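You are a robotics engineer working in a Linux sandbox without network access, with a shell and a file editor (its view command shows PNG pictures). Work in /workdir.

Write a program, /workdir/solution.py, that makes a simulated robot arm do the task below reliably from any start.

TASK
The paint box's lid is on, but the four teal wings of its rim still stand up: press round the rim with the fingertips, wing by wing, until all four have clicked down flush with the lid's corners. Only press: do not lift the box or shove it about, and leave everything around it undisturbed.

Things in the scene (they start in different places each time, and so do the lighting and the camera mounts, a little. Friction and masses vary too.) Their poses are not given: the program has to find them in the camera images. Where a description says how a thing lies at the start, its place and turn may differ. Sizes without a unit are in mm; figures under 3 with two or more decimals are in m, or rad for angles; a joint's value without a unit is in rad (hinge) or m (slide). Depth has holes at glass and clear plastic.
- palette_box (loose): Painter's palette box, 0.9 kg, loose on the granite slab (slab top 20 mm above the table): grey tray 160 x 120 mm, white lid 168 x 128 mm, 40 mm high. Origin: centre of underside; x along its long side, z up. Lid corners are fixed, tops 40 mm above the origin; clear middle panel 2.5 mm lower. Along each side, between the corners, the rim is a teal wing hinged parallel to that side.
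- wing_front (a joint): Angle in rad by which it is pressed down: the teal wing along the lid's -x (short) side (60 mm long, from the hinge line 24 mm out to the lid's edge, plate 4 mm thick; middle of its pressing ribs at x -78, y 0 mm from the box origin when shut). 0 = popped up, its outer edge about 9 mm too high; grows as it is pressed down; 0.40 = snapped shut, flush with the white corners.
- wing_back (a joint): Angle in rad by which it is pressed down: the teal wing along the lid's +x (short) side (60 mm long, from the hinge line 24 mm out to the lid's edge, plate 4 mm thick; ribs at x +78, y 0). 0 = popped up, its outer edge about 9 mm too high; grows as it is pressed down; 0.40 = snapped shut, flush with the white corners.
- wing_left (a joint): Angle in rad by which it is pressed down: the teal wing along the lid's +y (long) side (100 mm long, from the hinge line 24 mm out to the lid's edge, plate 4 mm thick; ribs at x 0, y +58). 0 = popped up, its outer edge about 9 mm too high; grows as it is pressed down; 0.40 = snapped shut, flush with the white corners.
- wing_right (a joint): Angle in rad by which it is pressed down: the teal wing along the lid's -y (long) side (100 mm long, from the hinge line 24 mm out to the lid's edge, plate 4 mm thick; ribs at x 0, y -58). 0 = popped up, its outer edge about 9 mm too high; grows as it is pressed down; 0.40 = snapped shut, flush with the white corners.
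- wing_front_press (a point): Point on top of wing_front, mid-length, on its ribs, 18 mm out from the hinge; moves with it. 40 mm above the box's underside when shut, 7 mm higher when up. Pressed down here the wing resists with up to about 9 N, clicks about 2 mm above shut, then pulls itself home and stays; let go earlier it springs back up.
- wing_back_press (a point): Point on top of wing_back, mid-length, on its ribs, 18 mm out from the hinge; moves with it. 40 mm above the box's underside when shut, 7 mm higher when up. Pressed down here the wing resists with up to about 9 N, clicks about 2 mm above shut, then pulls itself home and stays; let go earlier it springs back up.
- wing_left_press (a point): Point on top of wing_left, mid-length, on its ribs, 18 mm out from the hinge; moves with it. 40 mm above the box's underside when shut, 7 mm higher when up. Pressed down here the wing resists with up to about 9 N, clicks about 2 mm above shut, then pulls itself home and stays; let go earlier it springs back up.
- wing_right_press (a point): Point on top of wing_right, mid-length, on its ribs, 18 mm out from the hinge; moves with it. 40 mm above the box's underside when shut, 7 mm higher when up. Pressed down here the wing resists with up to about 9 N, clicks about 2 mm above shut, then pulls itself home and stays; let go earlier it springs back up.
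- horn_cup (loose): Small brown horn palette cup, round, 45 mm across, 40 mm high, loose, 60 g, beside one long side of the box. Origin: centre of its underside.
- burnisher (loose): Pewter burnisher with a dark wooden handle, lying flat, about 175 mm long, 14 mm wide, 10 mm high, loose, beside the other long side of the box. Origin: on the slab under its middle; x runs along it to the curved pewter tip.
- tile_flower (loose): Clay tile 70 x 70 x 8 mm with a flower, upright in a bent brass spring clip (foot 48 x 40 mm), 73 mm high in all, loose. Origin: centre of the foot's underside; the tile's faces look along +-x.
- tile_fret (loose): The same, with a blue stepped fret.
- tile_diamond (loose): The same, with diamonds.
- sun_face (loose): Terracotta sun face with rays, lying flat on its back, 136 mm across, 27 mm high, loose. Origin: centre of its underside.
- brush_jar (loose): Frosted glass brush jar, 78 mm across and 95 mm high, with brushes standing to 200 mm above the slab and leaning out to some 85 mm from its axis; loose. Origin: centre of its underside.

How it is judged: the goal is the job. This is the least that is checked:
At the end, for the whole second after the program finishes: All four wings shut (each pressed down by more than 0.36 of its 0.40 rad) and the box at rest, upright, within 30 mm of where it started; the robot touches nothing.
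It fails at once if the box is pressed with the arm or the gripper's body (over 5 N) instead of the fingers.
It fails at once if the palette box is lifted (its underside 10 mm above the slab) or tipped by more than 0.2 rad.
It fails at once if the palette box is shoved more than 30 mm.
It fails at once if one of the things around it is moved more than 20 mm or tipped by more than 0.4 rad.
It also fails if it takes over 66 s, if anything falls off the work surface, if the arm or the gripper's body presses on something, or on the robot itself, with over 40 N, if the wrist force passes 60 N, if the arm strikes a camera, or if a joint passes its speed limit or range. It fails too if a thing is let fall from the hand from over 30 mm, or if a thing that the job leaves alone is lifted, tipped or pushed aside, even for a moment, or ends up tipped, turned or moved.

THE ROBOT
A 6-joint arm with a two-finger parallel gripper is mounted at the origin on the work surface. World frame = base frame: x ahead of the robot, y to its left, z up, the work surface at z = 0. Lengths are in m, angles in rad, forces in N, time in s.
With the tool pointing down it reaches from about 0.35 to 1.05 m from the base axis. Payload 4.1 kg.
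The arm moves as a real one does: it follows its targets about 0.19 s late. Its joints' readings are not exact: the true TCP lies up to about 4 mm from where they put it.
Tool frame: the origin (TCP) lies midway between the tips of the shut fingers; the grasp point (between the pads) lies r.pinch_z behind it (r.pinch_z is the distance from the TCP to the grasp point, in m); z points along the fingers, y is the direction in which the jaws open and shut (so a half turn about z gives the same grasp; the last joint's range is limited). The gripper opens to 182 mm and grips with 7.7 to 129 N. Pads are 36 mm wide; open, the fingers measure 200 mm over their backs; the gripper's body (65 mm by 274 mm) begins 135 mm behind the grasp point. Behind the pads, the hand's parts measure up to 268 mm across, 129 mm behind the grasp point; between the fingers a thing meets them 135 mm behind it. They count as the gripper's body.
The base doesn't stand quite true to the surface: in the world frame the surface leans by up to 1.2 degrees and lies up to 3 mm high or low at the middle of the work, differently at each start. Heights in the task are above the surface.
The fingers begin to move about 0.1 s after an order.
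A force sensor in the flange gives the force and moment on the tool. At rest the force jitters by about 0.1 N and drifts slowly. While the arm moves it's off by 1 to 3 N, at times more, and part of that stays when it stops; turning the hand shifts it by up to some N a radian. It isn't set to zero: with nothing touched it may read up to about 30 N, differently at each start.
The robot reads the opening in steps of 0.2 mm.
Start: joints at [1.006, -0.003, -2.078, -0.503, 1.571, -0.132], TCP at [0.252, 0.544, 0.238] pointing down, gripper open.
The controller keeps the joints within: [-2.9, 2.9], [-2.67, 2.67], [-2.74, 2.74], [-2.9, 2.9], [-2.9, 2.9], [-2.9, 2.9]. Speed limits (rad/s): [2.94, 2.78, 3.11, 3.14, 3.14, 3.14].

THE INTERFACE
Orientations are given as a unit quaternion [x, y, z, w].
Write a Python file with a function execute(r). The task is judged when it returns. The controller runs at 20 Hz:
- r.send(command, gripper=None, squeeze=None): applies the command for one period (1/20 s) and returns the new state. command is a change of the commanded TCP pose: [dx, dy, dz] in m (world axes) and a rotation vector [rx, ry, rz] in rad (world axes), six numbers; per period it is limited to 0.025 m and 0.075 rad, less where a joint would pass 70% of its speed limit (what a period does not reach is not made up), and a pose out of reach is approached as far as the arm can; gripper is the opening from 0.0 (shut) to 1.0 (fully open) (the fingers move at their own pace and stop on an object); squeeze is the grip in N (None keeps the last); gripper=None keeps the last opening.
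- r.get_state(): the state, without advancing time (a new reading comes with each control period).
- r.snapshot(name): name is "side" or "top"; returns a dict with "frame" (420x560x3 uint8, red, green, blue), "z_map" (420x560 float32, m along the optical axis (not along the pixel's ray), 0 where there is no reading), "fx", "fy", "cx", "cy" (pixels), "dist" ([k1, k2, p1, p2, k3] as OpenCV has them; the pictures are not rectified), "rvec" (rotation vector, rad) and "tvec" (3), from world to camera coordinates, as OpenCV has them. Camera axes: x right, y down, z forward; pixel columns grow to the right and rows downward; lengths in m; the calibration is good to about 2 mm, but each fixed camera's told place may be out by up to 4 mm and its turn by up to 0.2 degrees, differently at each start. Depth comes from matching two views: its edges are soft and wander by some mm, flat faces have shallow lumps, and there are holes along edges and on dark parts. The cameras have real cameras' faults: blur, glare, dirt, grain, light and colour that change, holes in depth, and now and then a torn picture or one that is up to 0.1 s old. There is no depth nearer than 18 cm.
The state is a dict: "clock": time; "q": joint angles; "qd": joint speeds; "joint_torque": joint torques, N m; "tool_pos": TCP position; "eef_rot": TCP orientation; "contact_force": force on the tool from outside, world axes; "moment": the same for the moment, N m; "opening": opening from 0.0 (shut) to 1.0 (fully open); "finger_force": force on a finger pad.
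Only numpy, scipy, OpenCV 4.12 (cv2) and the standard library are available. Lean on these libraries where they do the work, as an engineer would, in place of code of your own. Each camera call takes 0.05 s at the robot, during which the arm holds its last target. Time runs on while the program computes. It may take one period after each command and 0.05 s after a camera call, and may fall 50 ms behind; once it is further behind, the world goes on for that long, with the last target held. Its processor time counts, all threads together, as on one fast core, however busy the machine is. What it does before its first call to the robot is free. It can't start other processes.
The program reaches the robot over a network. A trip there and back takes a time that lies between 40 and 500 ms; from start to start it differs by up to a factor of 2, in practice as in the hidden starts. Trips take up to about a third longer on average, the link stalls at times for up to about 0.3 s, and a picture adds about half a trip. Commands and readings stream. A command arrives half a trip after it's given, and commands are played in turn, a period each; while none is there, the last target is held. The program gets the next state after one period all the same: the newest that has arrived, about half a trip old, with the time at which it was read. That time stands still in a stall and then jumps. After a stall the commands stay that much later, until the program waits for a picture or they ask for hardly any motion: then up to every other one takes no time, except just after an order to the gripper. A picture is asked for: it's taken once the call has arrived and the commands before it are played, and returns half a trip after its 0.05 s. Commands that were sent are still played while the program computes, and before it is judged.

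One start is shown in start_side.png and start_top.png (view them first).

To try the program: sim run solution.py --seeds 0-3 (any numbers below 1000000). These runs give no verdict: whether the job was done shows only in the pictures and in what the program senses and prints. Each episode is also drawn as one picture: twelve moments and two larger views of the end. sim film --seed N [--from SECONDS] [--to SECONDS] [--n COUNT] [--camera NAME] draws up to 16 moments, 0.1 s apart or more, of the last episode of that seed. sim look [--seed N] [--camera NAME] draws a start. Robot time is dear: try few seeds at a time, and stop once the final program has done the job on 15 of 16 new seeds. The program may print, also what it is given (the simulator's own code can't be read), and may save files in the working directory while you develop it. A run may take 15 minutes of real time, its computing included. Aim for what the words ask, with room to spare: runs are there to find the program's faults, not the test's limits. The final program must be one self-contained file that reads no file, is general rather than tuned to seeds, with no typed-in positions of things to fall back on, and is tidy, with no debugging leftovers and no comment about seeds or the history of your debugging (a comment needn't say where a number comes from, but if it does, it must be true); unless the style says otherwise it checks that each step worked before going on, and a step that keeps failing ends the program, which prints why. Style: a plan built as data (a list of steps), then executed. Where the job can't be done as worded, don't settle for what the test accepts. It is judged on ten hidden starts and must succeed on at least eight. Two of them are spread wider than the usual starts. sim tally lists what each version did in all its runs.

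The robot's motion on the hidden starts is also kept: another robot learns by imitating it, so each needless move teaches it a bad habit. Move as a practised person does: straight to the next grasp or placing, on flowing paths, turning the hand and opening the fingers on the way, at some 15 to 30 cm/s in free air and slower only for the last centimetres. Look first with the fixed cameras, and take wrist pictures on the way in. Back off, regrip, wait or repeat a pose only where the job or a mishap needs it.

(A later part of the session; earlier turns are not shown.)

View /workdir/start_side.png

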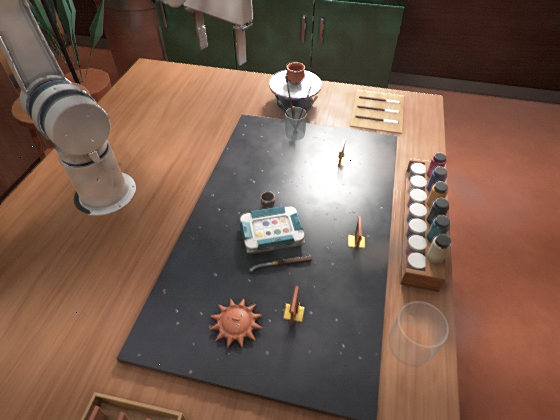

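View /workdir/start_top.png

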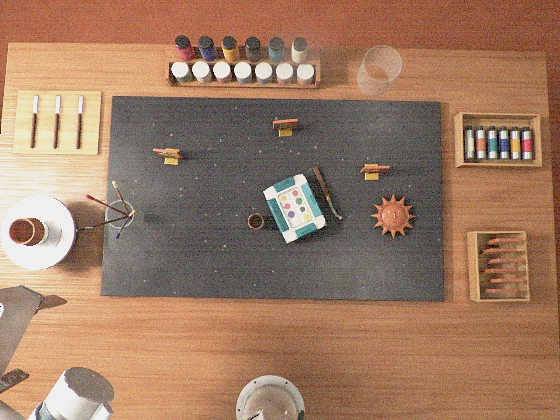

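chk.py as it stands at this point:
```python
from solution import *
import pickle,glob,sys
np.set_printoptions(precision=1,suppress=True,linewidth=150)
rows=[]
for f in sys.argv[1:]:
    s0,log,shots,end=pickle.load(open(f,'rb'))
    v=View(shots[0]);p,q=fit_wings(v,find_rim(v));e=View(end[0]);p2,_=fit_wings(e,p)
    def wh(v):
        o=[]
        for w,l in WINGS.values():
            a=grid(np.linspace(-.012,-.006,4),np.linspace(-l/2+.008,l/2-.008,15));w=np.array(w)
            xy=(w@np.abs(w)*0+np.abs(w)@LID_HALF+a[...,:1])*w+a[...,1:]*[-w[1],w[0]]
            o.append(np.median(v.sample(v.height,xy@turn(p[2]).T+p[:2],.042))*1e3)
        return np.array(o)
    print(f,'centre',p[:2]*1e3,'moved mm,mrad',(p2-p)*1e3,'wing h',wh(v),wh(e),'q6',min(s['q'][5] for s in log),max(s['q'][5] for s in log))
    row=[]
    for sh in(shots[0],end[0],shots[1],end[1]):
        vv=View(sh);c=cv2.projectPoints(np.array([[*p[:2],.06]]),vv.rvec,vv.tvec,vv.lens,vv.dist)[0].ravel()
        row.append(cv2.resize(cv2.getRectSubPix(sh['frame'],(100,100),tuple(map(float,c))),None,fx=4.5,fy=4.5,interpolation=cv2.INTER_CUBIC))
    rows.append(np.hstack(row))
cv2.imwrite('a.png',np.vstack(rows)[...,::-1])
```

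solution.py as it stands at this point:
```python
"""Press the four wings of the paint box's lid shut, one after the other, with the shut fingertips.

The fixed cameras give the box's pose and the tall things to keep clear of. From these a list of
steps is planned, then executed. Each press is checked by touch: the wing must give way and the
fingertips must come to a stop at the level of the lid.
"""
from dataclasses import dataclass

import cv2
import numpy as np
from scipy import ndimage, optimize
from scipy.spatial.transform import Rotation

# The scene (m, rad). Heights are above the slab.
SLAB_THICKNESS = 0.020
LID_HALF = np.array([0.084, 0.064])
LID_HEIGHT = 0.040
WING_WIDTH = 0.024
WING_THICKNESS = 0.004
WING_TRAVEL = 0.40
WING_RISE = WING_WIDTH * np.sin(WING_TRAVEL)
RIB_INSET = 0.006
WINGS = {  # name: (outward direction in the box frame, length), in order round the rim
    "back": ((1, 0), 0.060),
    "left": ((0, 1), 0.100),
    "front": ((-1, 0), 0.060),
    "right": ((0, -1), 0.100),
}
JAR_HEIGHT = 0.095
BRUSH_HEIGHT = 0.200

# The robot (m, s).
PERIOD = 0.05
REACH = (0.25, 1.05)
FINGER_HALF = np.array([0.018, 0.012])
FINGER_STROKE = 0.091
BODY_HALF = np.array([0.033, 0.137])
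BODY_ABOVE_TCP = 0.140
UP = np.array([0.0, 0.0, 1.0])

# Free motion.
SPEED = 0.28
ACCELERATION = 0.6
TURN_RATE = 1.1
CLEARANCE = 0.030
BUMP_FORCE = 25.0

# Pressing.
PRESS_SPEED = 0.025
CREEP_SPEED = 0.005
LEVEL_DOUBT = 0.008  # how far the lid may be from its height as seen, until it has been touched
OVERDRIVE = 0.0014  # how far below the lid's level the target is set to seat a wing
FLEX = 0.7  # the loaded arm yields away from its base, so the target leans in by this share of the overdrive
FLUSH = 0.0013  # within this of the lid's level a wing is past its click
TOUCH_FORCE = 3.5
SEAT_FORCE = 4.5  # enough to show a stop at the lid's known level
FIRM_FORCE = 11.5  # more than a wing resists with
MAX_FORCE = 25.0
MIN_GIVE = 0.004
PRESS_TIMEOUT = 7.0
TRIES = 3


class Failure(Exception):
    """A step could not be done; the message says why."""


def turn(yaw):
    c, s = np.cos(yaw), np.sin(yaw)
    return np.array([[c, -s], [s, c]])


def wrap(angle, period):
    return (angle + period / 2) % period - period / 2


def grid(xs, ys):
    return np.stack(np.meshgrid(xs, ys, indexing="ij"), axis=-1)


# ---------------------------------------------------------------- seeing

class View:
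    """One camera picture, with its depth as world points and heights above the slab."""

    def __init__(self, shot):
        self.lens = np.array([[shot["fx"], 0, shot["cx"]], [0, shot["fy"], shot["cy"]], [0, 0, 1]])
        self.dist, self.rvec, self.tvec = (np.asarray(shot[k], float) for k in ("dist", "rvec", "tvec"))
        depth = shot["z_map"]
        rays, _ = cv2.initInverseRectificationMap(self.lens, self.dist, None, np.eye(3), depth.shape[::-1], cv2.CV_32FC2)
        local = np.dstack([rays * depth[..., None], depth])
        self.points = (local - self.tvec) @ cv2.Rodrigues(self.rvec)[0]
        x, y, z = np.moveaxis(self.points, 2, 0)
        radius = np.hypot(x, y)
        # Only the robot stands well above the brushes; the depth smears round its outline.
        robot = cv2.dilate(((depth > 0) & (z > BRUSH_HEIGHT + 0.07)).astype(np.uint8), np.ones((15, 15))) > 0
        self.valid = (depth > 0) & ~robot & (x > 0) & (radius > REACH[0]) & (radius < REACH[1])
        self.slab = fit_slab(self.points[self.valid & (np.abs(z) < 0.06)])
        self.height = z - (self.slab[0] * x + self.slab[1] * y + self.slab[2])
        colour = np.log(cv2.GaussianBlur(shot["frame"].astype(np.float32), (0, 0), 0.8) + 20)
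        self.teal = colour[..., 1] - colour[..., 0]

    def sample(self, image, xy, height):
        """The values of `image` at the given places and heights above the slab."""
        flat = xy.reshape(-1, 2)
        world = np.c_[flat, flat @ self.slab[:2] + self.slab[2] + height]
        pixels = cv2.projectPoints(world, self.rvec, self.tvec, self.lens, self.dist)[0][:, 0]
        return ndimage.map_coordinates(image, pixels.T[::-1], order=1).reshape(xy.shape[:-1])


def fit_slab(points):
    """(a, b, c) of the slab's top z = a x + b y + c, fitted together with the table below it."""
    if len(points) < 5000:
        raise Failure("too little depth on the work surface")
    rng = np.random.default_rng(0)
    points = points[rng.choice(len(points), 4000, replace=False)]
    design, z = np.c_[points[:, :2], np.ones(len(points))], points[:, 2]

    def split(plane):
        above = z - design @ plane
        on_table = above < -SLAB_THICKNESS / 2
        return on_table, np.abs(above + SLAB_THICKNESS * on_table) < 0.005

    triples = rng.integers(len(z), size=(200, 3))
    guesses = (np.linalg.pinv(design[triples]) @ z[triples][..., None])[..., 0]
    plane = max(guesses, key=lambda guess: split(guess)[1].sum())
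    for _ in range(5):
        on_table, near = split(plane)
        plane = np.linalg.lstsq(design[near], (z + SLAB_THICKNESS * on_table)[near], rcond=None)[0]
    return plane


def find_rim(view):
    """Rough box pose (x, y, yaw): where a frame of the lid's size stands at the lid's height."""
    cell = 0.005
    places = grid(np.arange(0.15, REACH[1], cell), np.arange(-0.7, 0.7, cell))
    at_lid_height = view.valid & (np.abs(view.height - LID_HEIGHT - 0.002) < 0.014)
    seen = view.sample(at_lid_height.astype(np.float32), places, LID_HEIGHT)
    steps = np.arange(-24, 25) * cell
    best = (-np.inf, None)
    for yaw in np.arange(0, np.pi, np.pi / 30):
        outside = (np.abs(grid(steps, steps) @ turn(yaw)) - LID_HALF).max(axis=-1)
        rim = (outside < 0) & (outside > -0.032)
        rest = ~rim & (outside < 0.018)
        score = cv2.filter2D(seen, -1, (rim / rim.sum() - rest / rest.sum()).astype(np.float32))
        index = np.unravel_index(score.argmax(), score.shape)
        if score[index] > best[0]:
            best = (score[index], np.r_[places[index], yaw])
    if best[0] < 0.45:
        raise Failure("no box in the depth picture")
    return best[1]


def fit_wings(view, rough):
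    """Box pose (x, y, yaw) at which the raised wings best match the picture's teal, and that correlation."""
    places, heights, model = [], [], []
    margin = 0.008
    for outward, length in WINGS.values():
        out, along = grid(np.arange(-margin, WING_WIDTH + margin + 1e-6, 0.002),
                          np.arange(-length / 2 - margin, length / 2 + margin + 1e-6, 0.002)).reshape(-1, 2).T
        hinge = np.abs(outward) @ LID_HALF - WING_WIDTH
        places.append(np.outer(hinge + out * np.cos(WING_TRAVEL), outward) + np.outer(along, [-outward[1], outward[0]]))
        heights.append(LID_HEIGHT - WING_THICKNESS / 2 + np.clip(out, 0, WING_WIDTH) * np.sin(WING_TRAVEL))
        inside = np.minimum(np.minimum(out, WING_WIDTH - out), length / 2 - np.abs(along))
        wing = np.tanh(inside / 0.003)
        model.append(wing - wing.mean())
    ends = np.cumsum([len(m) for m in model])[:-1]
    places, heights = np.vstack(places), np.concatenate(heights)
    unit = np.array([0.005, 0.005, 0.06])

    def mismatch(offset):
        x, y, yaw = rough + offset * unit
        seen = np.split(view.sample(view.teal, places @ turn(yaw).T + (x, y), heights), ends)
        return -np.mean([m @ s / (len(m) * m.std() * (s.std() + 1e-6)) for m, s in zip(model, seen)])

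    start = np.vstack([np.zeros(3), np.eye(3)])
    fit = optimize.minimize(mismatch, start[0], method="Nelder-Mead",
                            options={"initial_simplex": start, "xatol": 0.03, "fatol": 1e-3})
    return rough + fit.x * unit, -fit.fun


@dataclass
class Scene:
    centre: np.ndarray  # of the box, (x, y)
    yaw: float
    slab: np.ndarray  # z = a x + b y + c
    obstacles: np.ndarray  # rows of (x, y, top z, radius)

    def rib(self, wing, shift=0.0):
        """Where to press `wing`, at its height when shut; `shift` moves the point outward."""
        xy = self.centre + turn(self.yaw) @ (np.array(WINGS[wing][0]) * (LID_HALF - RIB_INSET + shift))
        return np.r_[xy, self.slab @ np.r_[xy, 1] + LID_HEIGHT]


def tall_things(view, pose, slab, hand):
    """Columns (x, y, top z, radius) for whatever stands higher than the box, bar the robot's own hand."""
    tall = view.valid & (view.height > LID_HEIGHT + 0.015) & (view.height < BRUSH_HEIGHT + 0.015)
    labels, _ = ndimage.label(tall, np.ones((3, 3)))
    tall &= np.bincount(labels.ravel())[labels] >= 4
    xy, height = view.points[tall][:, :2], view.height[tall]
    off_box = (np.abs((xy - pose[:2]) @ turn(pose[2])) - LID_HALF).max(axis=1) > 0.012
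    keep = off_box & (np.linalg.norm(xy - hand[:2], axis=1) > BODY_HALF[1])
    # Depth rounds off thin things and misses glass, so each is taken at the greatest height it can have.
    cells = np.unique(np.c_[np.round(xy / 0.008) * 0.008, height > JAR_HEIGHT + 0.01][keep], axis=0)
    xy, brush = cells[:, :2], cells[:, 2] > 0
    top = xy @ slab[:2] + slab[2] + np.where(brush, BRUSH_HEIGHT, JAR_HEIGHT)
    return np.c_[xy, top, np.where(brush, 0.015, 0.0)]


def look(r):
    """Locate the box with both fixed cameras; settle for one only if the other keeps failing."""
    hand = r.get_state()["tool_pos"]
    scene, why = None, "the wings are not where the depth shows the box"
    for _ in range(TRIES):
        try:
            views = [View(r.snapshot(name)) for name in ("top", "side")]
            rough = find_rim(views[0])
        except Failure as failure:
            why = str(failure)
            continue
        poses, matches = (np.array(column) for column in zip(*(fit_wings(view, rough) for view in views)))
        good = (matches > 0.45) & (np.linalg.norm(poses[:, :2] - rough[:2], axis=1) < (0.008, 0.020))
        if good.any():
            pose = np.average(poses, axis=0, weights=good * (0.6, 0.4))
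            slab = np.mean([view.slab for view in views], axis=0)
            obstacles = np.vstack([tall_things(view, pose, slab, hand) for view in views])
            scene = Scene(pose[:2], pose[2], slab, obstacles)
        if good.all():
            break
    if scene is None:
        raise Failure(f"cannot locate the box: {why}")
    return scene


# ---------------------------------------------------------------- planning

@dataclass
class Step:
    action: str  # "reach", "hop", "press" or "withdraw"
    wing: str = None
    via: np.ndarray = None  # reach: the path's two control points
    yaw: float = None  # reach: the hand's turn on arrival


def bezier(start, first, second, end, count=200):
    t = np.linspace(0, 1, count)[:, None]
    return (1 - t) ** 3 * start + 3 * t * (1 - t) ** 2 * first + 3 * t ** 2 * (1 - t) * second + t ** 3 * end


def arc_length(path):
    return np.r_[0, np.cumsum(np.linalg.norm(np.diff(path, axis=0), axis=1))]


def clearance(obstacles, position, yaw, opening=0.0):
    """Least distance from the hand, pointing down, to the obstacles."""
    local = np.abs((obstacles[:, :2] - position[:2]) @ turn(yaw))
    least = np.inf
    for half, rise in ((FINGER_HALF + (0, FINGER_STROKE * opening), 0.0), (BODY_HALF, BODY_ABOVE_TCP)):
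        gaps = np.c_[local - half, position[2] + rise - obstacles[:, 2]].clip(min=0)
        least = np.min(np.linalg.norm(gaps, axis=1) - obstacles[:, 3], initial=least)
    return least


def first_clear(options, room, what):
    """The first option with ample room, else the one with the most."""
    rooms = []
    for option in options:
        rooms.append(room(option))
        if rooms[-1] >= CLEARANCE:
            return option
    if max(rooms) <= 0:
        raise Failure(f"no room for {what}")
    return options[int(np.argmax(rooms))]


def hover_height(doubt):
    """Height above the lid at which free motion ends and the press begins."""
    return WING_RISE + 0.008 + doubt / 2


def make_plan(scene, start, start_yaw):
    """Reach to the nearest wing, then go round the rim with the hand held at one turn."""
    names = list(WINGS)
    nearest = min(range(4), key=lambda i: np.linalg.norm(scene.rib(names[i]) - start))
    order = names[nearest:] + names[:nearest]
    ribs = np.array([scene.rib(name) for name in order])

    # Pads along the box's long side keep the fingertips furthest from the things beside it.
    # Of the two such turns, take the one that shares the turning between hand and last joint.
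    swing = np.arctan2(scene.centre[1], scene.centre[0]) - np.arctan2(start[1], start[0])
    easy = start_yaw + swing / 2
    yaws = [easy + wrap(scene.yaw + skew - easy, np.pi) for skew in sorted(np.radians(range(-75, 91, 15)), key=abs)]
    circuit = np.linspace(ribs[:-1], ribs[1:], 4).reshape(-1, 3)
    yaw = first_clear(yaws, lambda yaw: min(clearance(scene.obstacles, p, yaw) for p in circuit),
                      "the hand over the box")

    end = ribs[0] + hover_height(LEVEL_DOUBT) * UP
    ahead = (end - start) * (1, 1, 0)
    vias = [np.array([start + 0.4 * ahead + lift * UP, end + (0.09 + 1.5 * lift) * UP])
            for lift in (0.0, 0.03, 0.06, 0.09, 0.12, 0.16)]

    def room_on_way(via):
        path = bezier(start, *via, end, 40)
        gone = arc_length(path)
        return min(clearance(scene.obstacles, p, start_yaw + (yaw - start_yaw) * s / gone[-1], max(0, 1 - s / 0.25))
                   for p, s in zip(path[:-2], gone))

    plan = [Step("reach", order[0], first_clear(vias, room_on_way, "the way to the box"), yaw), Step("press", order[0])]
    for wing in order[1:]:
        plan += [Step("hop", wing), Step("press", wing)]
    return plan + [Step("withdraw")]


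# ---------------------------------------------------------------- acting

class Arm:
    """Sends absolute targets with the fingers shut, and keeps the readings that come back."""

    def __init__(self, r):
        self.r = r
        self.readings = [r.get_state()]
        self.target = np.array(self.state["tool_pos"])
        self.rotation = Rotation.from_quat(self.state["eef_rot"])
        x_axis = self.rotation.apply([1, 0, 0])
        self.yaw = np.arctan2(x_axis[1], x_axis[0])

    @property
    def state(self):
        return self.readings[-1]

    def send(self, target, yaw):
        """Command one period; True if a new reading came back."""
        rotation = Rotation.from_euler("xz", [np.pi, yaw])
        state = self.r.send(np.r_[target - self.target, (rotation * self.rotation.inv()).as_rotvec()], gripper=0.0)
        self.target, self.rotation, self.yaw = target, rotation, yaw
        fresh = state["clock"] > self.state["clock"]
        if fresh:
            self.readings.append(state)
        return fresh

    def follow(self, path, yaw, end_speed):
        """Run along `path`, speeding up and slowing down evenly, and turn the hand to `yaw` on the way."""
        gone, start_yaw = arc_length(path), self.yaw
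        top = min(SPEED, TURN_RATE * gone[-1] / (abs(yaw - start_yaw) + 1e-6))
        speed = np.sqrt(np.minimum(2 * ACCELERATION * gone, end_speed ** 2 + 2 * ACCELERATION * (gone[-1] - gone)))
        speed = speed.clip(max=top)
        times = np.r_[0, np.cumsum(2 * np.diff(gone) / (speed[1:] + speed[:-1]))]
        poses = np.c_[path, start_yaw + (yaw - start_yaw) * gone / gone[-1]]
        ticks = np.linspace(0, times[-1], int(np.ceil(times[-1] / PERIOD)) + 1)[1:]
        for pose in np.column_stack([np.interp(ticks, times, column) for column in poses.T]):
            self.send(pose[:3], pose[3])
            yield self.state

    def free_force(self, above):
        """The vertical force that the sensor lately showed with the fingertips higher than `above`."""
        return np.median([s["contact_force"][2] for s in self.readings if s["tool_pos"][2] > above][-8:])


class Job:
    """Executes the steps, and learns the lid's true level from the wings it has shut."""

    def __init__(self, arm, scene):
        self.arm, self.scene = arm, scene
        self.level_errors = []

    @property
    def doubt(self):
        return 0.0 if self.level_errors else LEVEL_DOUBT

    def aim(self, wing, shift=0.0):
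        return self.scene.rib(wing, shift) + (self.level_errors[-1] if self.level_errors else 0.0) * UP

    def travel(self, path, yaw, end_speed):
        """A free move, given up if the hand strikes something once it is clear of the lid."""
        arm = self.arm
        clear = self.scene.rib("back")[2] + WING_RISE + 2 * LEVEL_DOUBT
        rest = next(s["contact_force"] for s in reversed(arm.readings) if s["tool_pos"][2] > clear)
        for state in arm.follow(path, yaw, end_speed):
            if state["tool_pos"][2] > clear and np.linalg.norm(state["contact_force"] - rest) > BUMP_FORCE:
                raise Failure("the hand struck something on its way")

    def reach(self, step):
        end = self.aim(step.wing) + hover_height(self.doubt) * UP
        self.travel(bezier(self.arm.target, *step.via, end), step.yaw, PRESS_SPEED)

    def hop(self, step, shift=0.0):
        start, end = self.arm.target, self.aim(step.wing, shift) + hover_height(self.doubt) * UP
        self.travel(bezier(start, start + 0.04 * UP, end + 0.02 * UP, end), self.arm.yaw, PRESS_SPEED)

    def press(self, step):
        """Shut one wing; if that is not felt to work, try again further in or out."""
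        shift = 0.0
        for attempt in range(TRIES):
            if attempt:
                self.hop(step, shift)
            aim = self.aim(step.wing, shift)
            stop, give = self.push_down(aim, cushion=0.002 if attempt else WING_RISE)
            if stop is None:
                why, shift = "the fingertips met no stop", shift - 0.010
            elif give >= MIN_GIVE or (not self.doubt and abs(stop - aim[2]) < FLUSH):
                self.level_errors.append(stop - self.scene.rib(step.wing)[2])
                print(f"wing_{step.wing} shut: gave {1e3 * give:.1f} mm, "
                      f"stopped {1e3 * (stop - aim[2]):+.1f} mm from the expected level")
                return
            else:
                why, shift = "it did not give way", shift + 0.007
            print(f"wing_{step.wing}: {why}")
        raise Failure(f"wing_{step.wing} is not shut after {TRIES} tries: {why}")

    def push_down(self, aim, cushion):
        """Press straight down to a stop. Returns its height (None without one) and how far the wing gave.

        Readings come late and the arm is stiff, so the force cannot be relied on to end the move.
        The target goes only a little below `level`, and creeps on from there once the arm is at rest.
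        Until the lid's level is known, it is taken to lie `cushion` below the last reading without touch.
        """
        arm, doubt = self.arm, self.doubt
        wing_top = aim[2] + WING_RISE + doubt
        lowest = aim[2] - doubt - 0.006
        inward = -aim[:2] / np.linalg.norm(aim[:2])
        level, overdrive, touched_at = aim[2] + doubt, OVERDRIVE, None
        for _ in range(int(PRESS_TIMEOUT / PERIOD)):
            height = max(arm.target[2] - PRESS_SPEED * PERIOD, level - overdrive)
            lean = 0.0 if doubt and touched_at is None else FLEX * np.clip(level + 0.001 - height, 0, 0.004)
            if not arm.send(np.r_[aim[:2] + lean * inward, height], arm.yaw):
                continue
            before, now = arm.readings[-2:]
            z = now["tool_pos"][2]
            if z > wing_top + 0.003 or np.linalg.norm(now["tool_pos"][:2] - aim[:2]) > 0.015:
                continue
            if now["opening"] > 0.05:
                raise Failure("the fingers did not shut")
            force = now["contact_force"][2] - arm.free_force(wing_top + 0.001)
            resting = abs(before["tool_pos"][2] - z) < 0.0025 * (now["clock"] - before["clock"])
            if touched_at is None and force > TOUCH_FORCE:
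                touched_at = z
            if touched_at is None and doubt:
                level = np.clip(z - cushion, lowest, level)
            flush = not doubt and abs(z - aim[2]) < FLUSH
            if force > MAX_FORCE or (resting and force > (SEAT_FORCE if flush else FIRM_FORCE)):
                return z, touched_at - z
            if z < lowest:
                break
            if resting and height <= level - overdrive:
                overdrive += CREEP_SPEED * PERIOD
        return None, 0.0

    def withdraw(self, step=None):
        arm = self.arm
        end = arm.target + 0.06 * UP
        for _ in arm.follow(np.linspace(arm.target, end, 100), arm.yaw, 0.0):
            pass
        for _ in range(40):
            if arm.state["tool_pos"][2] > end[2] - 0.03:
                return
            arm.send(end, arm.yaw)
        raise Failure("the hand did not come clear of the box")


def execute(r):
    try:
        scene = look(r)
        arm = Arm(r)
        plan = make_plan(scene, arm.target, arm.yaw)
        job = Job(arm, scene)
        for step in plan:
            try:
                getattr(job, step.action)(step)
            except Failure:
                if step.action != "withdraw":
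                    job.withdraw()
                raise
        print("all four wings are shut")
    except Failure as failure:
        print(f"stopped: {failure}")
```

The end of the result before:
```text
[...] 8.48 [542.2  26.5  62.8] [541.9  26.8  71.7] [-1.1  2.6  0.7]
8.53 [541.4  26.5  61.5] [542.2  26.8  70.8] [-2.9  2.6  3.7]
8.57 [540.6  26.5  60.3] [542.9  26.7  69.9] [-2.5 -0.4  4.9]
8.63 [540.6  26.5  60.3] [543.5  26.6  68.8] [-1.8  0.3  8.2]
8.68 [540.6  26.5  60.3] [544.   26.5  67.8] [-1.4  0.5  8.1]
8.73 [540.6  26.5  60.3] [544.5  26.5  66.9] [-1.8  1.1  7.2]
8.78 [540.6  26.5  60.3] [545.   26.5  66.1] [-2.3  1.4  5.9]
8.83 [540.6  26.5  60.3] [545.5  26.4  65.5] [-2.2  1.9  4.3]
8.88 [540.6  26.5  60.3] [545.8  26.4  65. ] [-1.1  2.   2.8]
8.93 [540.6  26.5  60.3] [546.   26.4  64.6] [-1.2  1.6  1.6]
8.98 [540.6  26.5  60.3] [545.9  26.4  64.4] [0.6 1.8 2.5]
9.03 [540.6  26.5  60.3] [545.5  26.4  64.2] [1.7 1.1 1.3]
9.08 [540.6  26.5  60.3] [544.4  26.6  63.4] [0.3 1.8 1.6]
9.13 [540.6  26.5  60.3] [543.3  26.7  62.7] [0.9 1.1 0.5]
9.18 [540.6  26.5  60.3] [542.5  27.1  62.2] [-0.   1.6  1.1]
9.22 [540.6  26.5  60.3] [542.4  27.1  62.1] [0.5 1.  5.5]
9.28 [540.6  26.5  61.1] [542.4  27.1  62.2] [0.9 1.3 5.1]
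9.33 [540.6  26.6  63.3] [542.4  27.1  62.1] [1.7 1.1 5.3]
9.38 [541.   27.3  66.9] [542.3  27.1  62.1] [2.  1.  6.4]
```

```bash
cd /workdir; python3 - <<'E'
s=open('solution.py').read()
def rep(a,b):
    global s
    assert s.count(a)==1,a
    s=s.replace(a,b)
rep('''        level, overdrive, touched_at = aim[2] + doubt, OVERDRIVE, None
''','''        level, overdrive = aim[2] + doubt, OVERDRIVE
        arrived, touched_at = False, None
''')
rep('''            if z > wing_top + 0.003 or np.linalg.norm(now["tool_pos"][:2] - aim[:2]) > 0.015:
                continue
''','''            arrived = arrived or before["tool_pos"][2] > wing_top
            if not arrived or z > wing_top + 0.003:
                continue
            if np.linalg.norm(now["tool_pos"][:2] - aim[:2]) > 0.015:
                raise Failure("the arm did not get to the wing")
''')
rep('''        arrived, touched_at = False, None
''','''        arrived, touched_at = False, None  # the first readings may date from before the hand rose
''')
rep("else WING_RISE)","else WING_RISE + 0.0007)")
rep('''    if best[0] < 0.45:
        raise Failure("no box in the depth picture")
    return best[1]''','''    return best[1] if best[0] > 0.45 else None''')
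rep('''"""Rough box pose (x, y, yaw): where a frame of the lid's size stands at the lid's height."""''','''"""Rough box pose (x, y, yaw): where a frame of the lid's size stands at the lid's height, or None."""''')
a=s.index("def look(r):");b=s.index("# ---------------------------------------------------------------- planning")
s=s[:a]+'''def locate(views):
    """The box pose from the top and side views together, and whether both of them bore it out."""
    for source in views:
        rough = find_rim(source)
        if rough is not None:
            break
    else:
        raise Failure("nothing of its shape in the depth")
    poses, matches = (np.array(column) for column in zip(*(fit_wings(view, rough) for view in views)))
    slack = [0.008 if view is source else 0.020 for view in views]
    good = (matches > 0.45) & (np.linalg.norm(poses[:, :2] - rough[:2], axis=1) < slack)
    if not good.any():
        raise Failure("no teal wings where the depth shows it")
    return np.average(poses, axis=0, weights=good * (0.6, 0.4)), good.all()


def look(r):
    """Survey the scene with both fixed cameras; settle for one only if the other keeps failing."""
    hand = r.get_state()["tool_pos"]
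    scene = None
    for _ in range(TRIES):
        try:
            views = [View(r.snapshot(name)) for name in ("top", "side")]
            pose, sure = locate(views)
        except Failure as failure:
            why = failure
            continue
        slab = np.mean([view.slab for view in views], axis=0)
        scene = Scene(pose[:2], pose[2], slab, np.vstack([tall_things(view, pose, slab, hand) for view in views]))
        if sure:
            break
    if scene is None:
        raise Failure(f"cannot locate the box: {why}")
    return scene


'''+s[b:]
open('solution.py','w').write(s)
E
cat > t3.py <<'E'
from solution import *
import solution,pickle,glob
np.set_printoptions(precision=3,suppress=True,linewidth=170)
class R:
    def __init__(s,s0,sh):s.s0=s0;s.sh=sh
    def get_state(s):return s.s0
    def snapshot(s,n):return s.sh[n=='side']
fc=first_clear
def spy(o,room,what):
    x=fc(o,room,what);print('   ',what,[i for i,y in enumerate(o) if y is x],round(room(x),3));return x
solution.first_clear=spy
for f in glob.glob('data/r*.pkl')+['old/r26666.pkl']:
    s0,log,sh,_=pickle.load(open(f,'rb'));vs=[View(x) for x in sh[:2]];ro=find_rim(vs[0])
    print(f,len(sh),ro,[fit_wings(v,ro) for v in vs]);r=R(s0,sh);sc=look(r);a=Arm(r);make_plan(sc,a.target,a.yaw)
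    if '10000' in f:
        for c in[(.65,.1),(.7,.2),(.5,.25),(.45,.28),(.65,-.2),(.62,.3)]:
          for yw in(0,1.57):
            print('  what if',c,yw);s2=Scene(np.array(c),yw,sc.slab,sc.obstacles[sc.obstacles[:,3]>0])
            try:make_plan(s2,a.target,a.yaw)
            except Failure as e:print(e)
E
python3 t3.py
cat > inj.txt <<'E'

_look=look
def look(r):
    sc=_look(r);sc.centre=sc.centre+turn(sc.yaw)@np.array(OFF[:2]);sc.slab=sc.slab+[0,0,OFF[2]];return sc
E
(cat solution.py inj.txt wrap.txt; echo "OFF=(.010,.010,-.005)") > inj1.py; (cat solution.py inj.txt wrap.txt; echo "OFF=(0,-.019,.009)") > inj2.py
mv data/r*.pkl old; sim run inj1.py --seeds 8; sim run inj2.py --seeds 9; python3 chk.py data/r*.pkl
```

View /workdir/pics/film_16_7.png

```text
data/r4712.pkl 2 [ 0.575 -0.095  1.78 ] [(array([ 0.575, -0.097,  1.805]), np.float64(0.828260445714012)), (array([ 0.563, -0.097,  1.807]), np.float64(0.6149440101694437))]
    the hand over the box [0] 0.092
    the way to the box [0] 0.057
data/r39249.pkl 2 [0.52  0.08  0.419] [(array([0.518, 0.081, 0.455]), np.float64(0.8783933437973023)), (array([0.516, 0.076, 0.448]), np.float64(0.8041210852169146))]
    the hand over the box [0] 0.115
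    the way to the box [0] 0.16
data/r10000.pkl 2 [0.55  0.21  1.571] [(array([0.553, 0.209, 1.59 ]), np.float64(0.7977261423187544)), (array([0.552, 0.207, 1.586]), np.float64(0.7933323461712085))]
    the hand over the box [4] 0.017
    the way to the box [5] 0.014
  what if (0.65, 0.1) 0
    the hand over the box [0] 0.094
    the way to the box [0] 0.04
  what if (0.65, 0.1) 1.57
    the hand over the box [0] 0.118
    the way to the box [3] 0.038
  what if (0.7, 0.2) 0
    the hand over the box [0] 0.054
    the way to the box [3] 0.037
  what if (0.7, 0.2) 1.57
    the hand over the box [0] 0.039
    the way to the box [3] 0.037
  what if (0.5, 0.25) 0
no room for the hand over the box
  what if (0.5, 0.25) 1.57
no room for the hand over the box
  what if (0.45, 0.28) 0
no room for the hand over the box
  what if (0.45, 0.28) 1.57
no room for the hand over the box
  what if (0.65, -0.2) 0
    the hand over the box [0] 0.232
    the way to the box [0] 0.046
  what if (0.65, -0.2) 1.57
    the hand over the box [0] 0.17
    the way to the box [0] 0.04
  what if (0.62, 0.3) 0
no room for the hand over the box
  what if (0.62, 0.3) 1.57
    the hand over the box [8] 0.002
    the way to the box [5] 0.005
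data/r36491.pkl 2 [ 0.62  -0.15   0.314] [(array([ 0.617, -0.148,  0.273]), np.float64(0.8737460687127899)), (array([ 0.616, -0.144,  0.276]), np.float64(0.8794445616080195))]
    the hand over the box [2] 0.031
    the way to the box [0] 0.126
old/r26666.pkl 2 [0.495 0.025 2.513] [(array([0.494, 0.024, 2.492]), np.float64(0.8894048350382333)), (array([0.499, 0.028, 2.482]), np.float64(0.8023635308014988))]
    the hand over the box [0] 0.092
    the way to the box [0] 0.131
seed 8: ran (16.91 s, 0.19 s of it while the program computed)
  peaks (forces smoothed over 0.04 s; joint_speed as a share of its limit): {'wrist_N': 29.3, 'joint_speed': 0.2}
  printed:
    wing_left shut: gave 8.8 mm, stopped +7.6 mm from the expected level
    wing_front shut: gave 8.7 mm, stopped -0.1 mm from the expected level
    wing_right shut: gave 6.6 mm, stopped +0.4 mm from the expected level
    wing_back shut: gave 8.1 mm, stopped +0.3 mm from the expected level
    all four wings are shut
    done at 12.225
    data/r39249.pkl
seed 8 drawn, picture: /workdir/pics/film_17_8.png
1 run
seed 9: ran (27.32 s, 0.21 s of it while the program computed)
  peaks (forces smoothed over 0.04 s; joint_speed as a share of its limit): {'wrist_N': 22.92, 'joint_speed': 0.27}
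  printed:
    wing_back shut: gave 8.8 mm, stopped -4.9 mm from the expected level
    wing_left shut: gave 2.7 mm, stopped +0.1 mm from the expected level
    wing_front shut: gave 8.4 mm, stopped +0.4 mm from the expected level
    wing_right: the fingertips met no stop
    wing_right: the fingertips met no stop
    wing_right: the fingertips met no stop
    stopped: wing_right is not shut after 3 tries: the fingertips met no stop
    done at 22.1417
    data/r4712.pkl
seed 9 drawn, picture: /workdir/pics/film_18_9.png
1 run
data/r39249.pkl centre [517.7  80.7] moved mm,mrad [ 3.5 -0.8 13.1] wing h [45.3 45.9 46.1 47.4] [39.9 34.2 35.1 43. ] q6 -0.5238245311844916 -0.13149816385083632
data/r4712.pkl centre [574.6 -96.7] moved mm,mrad [-24.6  -4.3  11.5] wing h [46.1 47.6 44.4 45.8] [  37.2 1220.    34.9    0.5] q6 -2.2026025282312713 -0.13149806646520606
```

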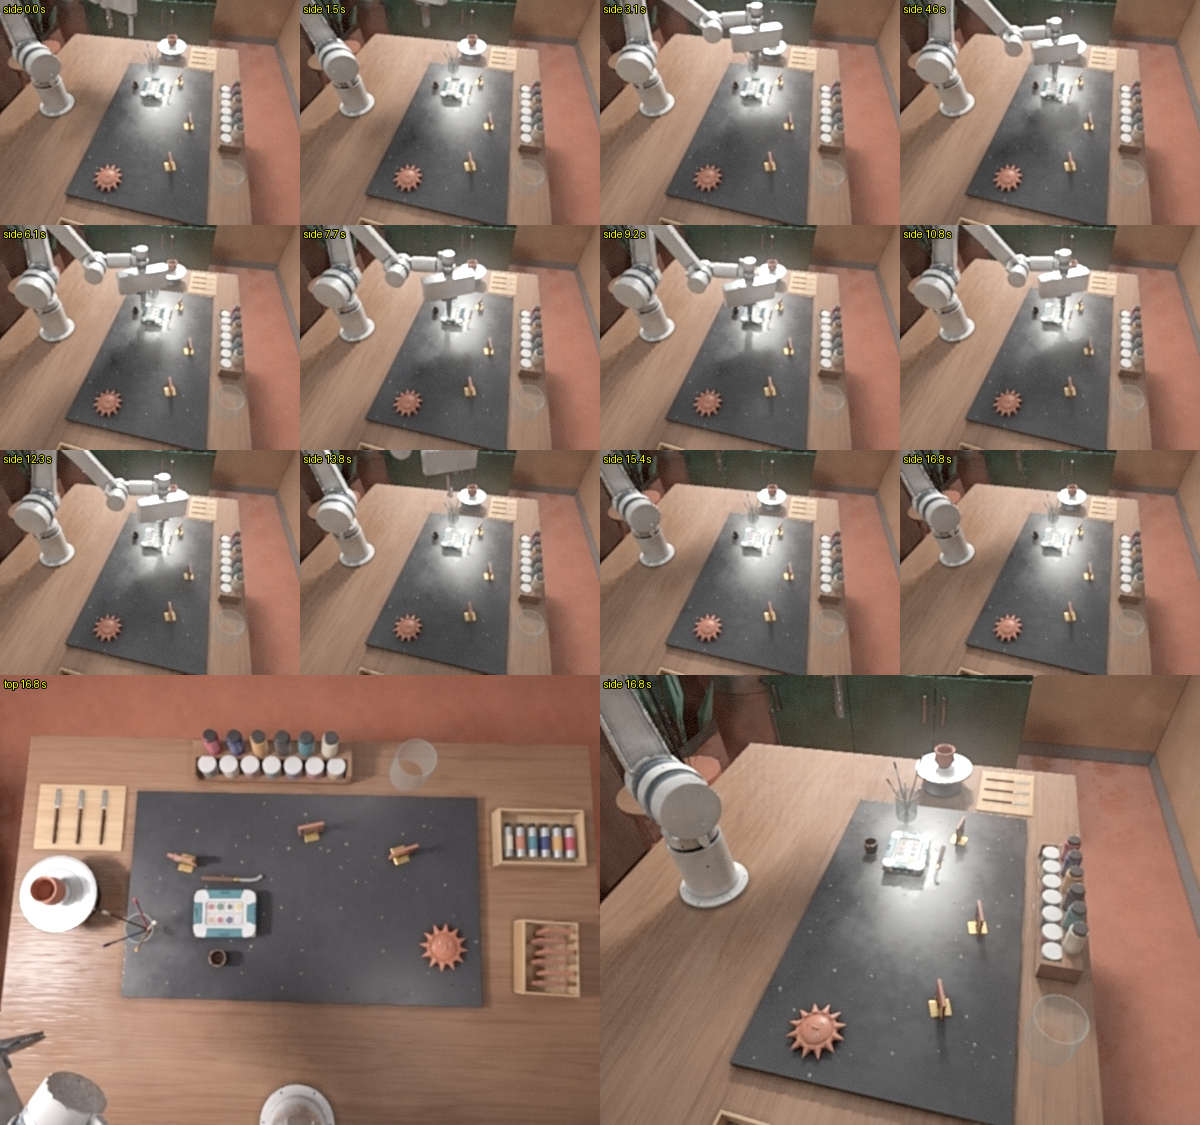

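```bash
cd /workdir; time (for i in $(seq 20 67); do sim look --seed $i --camera top; done) | tail -2; ls pics | head -80 | tail -20
```

```text
picture: /workdir/pics/look_47.png
picture: /workdir/pics/look_48.png
look_35.png
look_36.png
look_37.png
look_38.png
look_39.png
look_4.png
look_40.png
look_41.png
look_42.png
look_43.png
look_44.png
look_45.png
look_46.png
look_47.png
look_48.png
look_5.png
look_6.png
look_7.png
look_8.png
look_9.png

real	2m33.481s
user	0m1.625s
sys	0m0.437s
```

```bash
cd /workdir; python3 - <<'E'
import cv2,numpy as np
ims=[]
for i in range(1,49):
    im=cv2.imread(f'pics/look_{i}.png');im=cv2.resize(im,(560,420))[100:310,90:480].copy();cv2.putText(im,str(19+i),(170,18),0,.6,(0,255,255),2);ims.append(im)
cv2.imwrite('a.png',np.vstack([np.hstack(ims[i:i+6]) for i in range(0,48,6)]))
E
```

View /workdir/a.png

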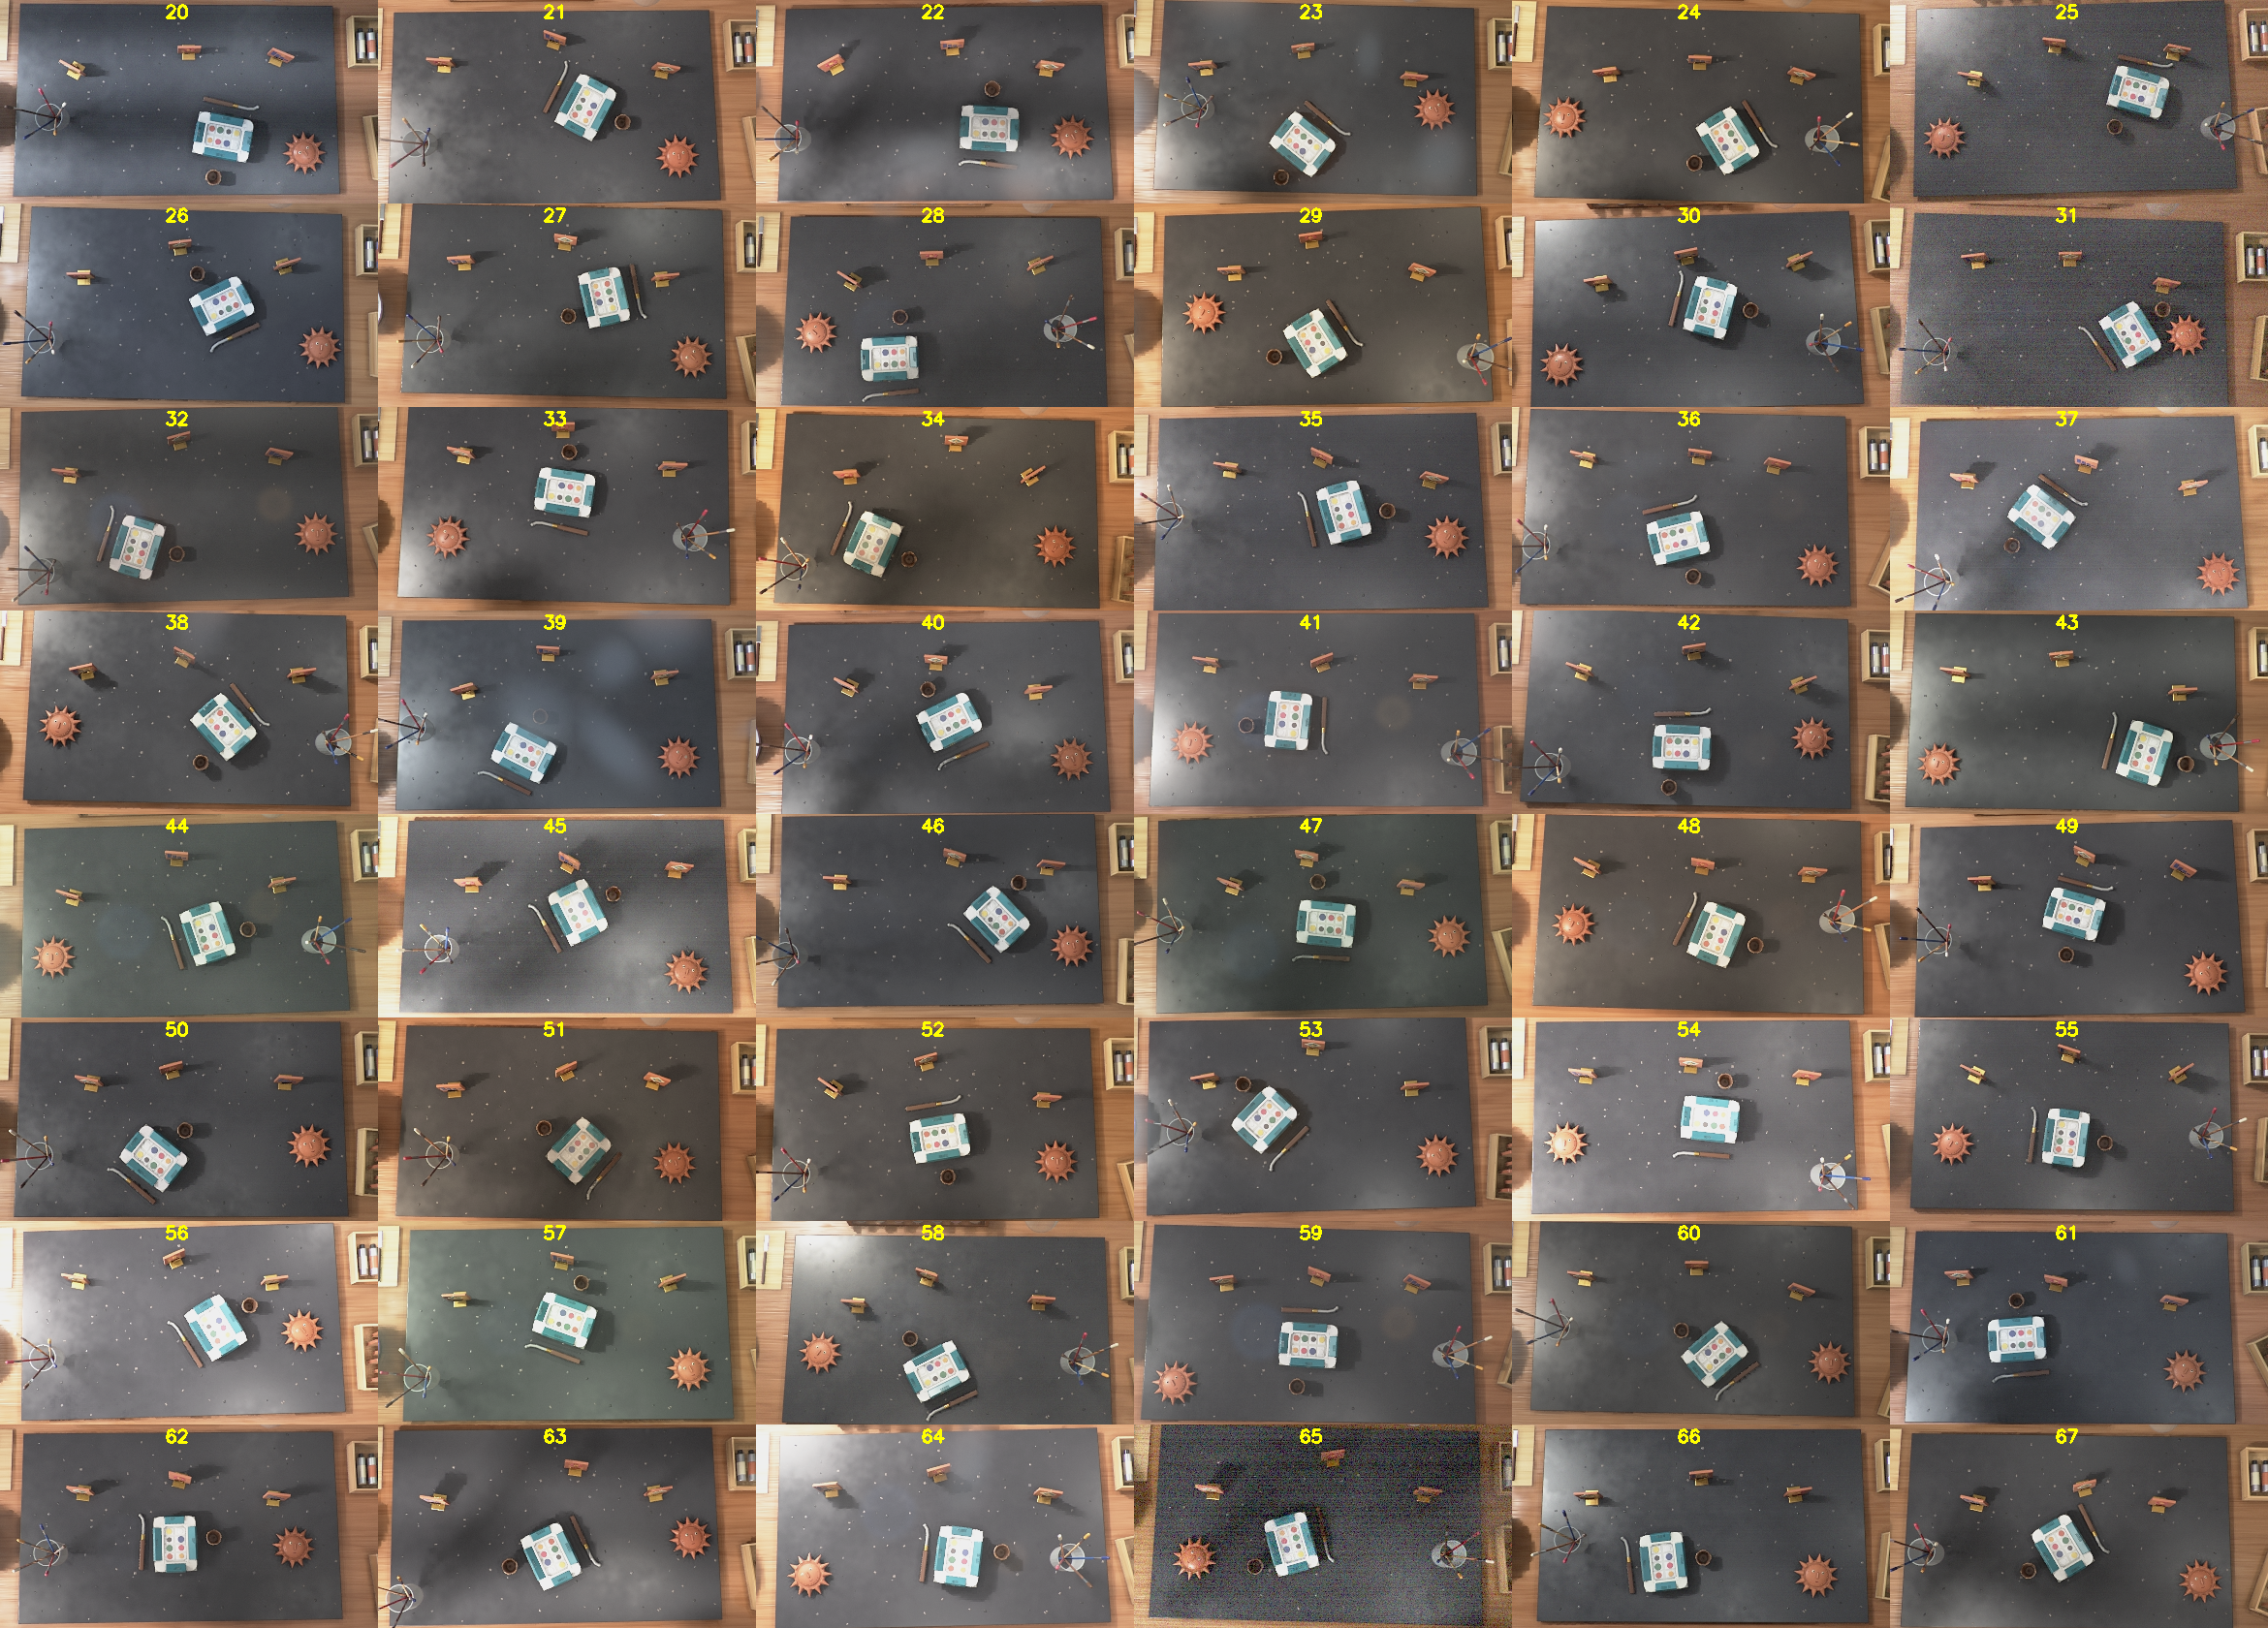

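```bash
cd /workdir; python3 - <<'E'
s=open('solution.py').read()
def rep(a,b):
    global s
    assert s.count(a)==1,a
    s=s.replace(a,b)
a=s.index("def make_plan(");b=s.index("# ---------------------------------------------------------------- acting")
s=s[:a]+'''def choose_yaw(scene, start, start_yaw):
    """One turn of the hand that serves for all four wings."""
    # Pads along the box's long side keep the fingertips furthest from the things beside it.
    # Of the two such turns, take the one that shares the turning between hand and last joint.
    swing = np.arctan2(scene.centre[1], scene.centre[0]) - np.arctan2(start[1], start[0])
    easy = start_yaw + swing / 2
    yaws = [easy + wrap(scene.yaw + skew - easy, np.pi) for skew in sorted(np.radians(range(-80, 91, 10)), key=abs)]
    ribs = np.array([scene.rib(wing) for wing in WINGS])
    circuit = np.vstack([ribs, (ribs + np.roll(ribs, 1, axis=0)) / 2])
    return first_clear(yaws, lambda yaw: min(clearance(scene.obstacles, p, yaw) for p in circuit),
                       "the hand over the box")


def choose_reach(scene, start, start_yaw, yaw):
    """The shortest clear way to any wing: direct if possible, else bowed upward or towards the base."""
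    def path(step):
        return bezier(start, *step.via, scene.rib(step.wing) + hover_height(LEVEL_DOUBT) * UP, 40)

    def room(step):
        points = path(step)
        gone = arc_length(points)
        return min(clearance(scene.obstacles, p, start_yaw + (yaw - start_yaw) * s / gone[-1], max(0, 1 - s / 0.25))
                   for p, s in zip(points, gone))

    options = []
    for wing, lift, bow in product(WINGS, (0.0, 0.04, 0.08, 0.14), (0.0, 0.2)):
        rib = scene.rib(wing)
        midway = (0.6 * start[:2] + 0.4 * rib[:2]) * (1 - bow)
        via = np.array([np.r_[midway, start[2] + lift], rib + (0.11 + 1.5 * lift) * UP])
        options.append((arc_length(path(Step("reach", wing, via)))[-1] + 0.1 * bow, Step("reach", wing, via, yaw)))
    return first_clear([step for _, step in sorted(options, key=lambda option: option[0])], room, "the way to the box")


def make_plan(scene, start, start_yaw):
    """Reach to one wing, then go round the rim with the hand held at one turn."""
    reach = choose_reach(scene, start, start_yaw, choose_yaw(scene, start, start_yaw))
    names = list(WINGS)
    first = names.index(reach.wing)
    plan = [reach, Step("press", reach.wing)]
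    for wing in names[first + 1:] + names[:first]:
        plan += [Step("hop", wing), Step("press", wing)]
    return plan + [Step("withdraw")]


'''+s[b:]
rep('''        options.append((arc_length(path(Step("reach", wing, via)))[-1] + 0.1 * bow, Step("reach", wing, via, yaw)))
    return first_clear([step for _, step in sorted(options, key=lambda option: option[0])], room, "the way to the box")''',
'''        options.append(Step("reach", wing, via, yaw))
    return first_clear(sorted(options, key=lambda step: arc_length(path(step))[-1]), room, "the way to the box")''')
rep("import dataclass\n","import dataclass\nfrom itertools import product\n")
rep("np.where(brush, 0.015, 0.0)","np.where(brush, 0.006, 0.0)")
rep("CLEARANCE = 0.030","CLEARANCE = 0.035")
rep("shift - 0.010","shift - 0.017")
rep("lowest = aim[2] - doubt - 0.006","lowest = aim[2] - 1.4 * doubt - 0.003")
rep("0.015:\n                raise Failure(\"the arm did","0.020:\n                raise Failure(\"the arm did")
open('solution.py','w').write(s)
E
mv data/r*.pkl old/; sed -i "s#glob.glob('data/r\*.pkl')+\['old/r26666.pkl'\]#glob.glob('old/r*.pkl')#" t3.py; python3 t3.py
cat solution.py wrap.txt > dev.py; (cat solution.py inj.txt wrap.txt; echo "OFF=(0,-.019,.009)") > inj2.py
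sim run inj2.py --seeds 9; sim run dev.py --seeds 34,43,61; python3 chk.py data/r*.pkl
```

```text
old/r4712.pkl 2 [ 0.575 -0.095  1.78 ] [(array([ 0.575, -0.097,  1.805]), np.float64(0.828260445714012)), (array([ 0.563, -0.097,  1.807]), np.float64(0.6149440101694437))]
    the hand over the box [0] 0.092
    the way to the box [0] 0.066
old/r26666.pkl 2 [0.495 0.025 2.513] [(array([0.494, 0.024, 2.492]), np.float64(0.8894048350382333)), (array([0.499, 0.028, 2.482]), np.float64(0.8023635308014988))]
    the hand over the box [0] 0.101
    the way to the box [0] 0.131
old/r39249.pkl 2 [0.52  0.08  0.419] [(array([0.518, 0.081, 0.455]), np.float64(0.8783933437973023)), (array([0.516, 0.076, 0.448]), np.float64(0.8041210852169146))]
    the hand over the box [0] 0.115
    the way to the box [0] 0.169
old/r10000.pkl 2 [0.55  0.21  1.571] [(array([0.553, 0.209, 1.59 ]), np.float64(0.7977261423187544)), (array([0.552, 0.207, 1.586]), np.float64(0.7933323461712085))]
    the hand over the box [6] 0.026
    the way to the box [2] 0.036
  what if (0.65, 0.1) 0
    the hand over the box [0] 0.091
    the way to the box [0] 0.049
  what if (0.65, 0.1) 1.57
    the hand over the box [0] 0.127
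    the way to the box [1] 0.047
  what if (0.7, 0.2) 0
    the hand over the box [0] 0.063
    the way to the box [1] 0.045
  what if (0.7, 0.2) 1.57
    the hand over the box [0] 0.048
    the way to the box [2] 0.039
  what if (0.5, 0.25) 0
no room for the hand over the box
  what if (0.5, 0.25) 1.57
no room for the hand over the box
  what if (0.45, 0.28) 0
no room for the hand over the box
  what if (0.45, 0.28) 1.57
no room for the hand over the box
  what if (0.65, -0.2) 0
    the hand over the box [0] 0.241
    the way to the box [0] 0.055
  what if (0.65, -0.2) 1.57
    the hand over the box [0] 0.179
    the way to the box [0] 0.049
  what if (0.62, 0.3) 0
    the hand over the box [9] 0.009
    the way to the box [24] 0.037
  what if (0.62, 0.3) 1.57
    the hand over the box [10] 0.016
    the way to the box [14] 0.036
old/r36491.pkl 2 [ 0.62  -0.15   0.314] [(array([ 0.617, -0.148,  0.273]), np.float64(0.8737460687127899)), (array([ 0.616, -0.144,  0.276]), np.float64(0.8794445616080195))]
    the hand over the box [4] 0.05
    the way to the box [0] 0.143
seed 9: ran (20.62 s, 0.2 s of it while the program computed)
  peaks (forces smoothed over 0.04 s; joint_speed as a share of its limit): {'wrist_N': 24.2, 'joint_speed': 0.27}
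  printed:
    wing_back shut: gave 7.8 mm, stopped -4.9 mm from the expected level
    wing_left shut: gave 2.7 mm, stopped +0.1 mm from the expected level
    wing_front shut: gave 8.4 mm, stopped +0.4 mm from the expected level
    wing_right: the fingertips met no stop
    wing_right shut: gave 7.6 mm, stopped -0.2 mm from the expected level
    all four wings are shut
    done at 15.4917
    data/r4712.pkl
seed 9 drawn, picture: /workdir/pics/film_19_9.png
1 run
seed 34: ran (15.42 s, 0.45 s of it while the program computed)
  peaks (forces smoothed over 0.04 s; joint_speed as a share of its limit): {'wrist_N': 16.75, 'joint_speed': 0.39}
  printed:
    wing_back shut: gave 8.1 mm, stopped +4.1 mm from the expected level
    wing_left shut: gave 8.5 mm, stopped +0.2 mm from the expected level
    wing_front shut: gave 8.4 mm, stopped +0.4 mm from the expected level
    wing_right shut: gave 8.8 mm, stopped -0.2 mm from the expected level
    all four wings are shut
    done at 11.4
    data/r23887.pkl
seed 43: ran (19.17 s, 0.28 s of it while the program computed)
  peaks (forces smoothed over 0.04 s; joint_speed as a share of its limit): {'wrist_N': 27.87, 'joint_speed': 0.28}
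  printed:
    wing_right shut: gave 8.1 mm, stopped +3.4 mm from the expected level
    wing_back shut: gave 9.0 mm, stopped -0.2 mm from the expected level
    wing_left shut: gave 8.8 mm, stopped +0.2 mm from the expected level
    wing_front shut: gave 8.5 mm, stopped +0.2 mm from the expected level
    all four wings are shut
    done at 13.425
    data/r17622.pkl
seed 61: ran (16.53 s, 0.23 s of it while the program computed)
  peaks (forces smoothed over 0.04 s; joint_speed as a share of its limit): {'wrist_N': 23.22, 'joint_speed': 0.26}
  printed:
    wing_back shut: gave 9.1 mm, stopped +3.5 mm from the expected level
    wing_left shut: gave 8.0 mm, stopped -0.3 mm from the expected level
    wing_front shut: gave 7.8 mm, stopped +0.3 mm from the expected level
    wing_right shut: gave 9.0 mm, stopped +0.3 mm from the expected level
    all four wings are shut
    done at 12.0583
    data/r19049.pkl
seed 34 drawn, picture: /workdir/pics/film_22_34.png
seed 43 drawn, picture: /workdir/pics/film_22_43.png
seed 61 drawn, picture: /workdir/pics/film_22_61.png
3 run
data/r17622.pkl centre [ 489.2 -212.7] moved mm,mrad [  1.6  -2.3 -21.5] wing h [44.7 45.6 44.4 46.1] [38.5 40.  40.  38.7] q6 -2.448880948295585 -0.13149879238438816
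data/r19049.pkl centre [571.9 159.7] moved mm,mrad [ 3.1  0.2 -6.2] wing h [46.9 47.5 46.7 44.5] [39.4 39.9 38.7 38.8] q6 -1.6521289583902206 -0.1314992416111155
data/r23887.pkl centre [505.1 196.7] moved mm,mrad [ 2.5 -0.6 -5.1] wing h [46.  46.1 45.3 46.6] [37.5 39.9 38.5 39. ] q6 -2.104144678875261 -0.13149827093417937
data/r4712.pkl centre [574.6 -96.7] moved mm,mrad [-3.9 -2.6 20.6] wing h [46.1 47.6 44.4 45.8] [37.1 41.3 37.7 33.7] q6 -2.2025951793396628 -0.13149806646520606
```

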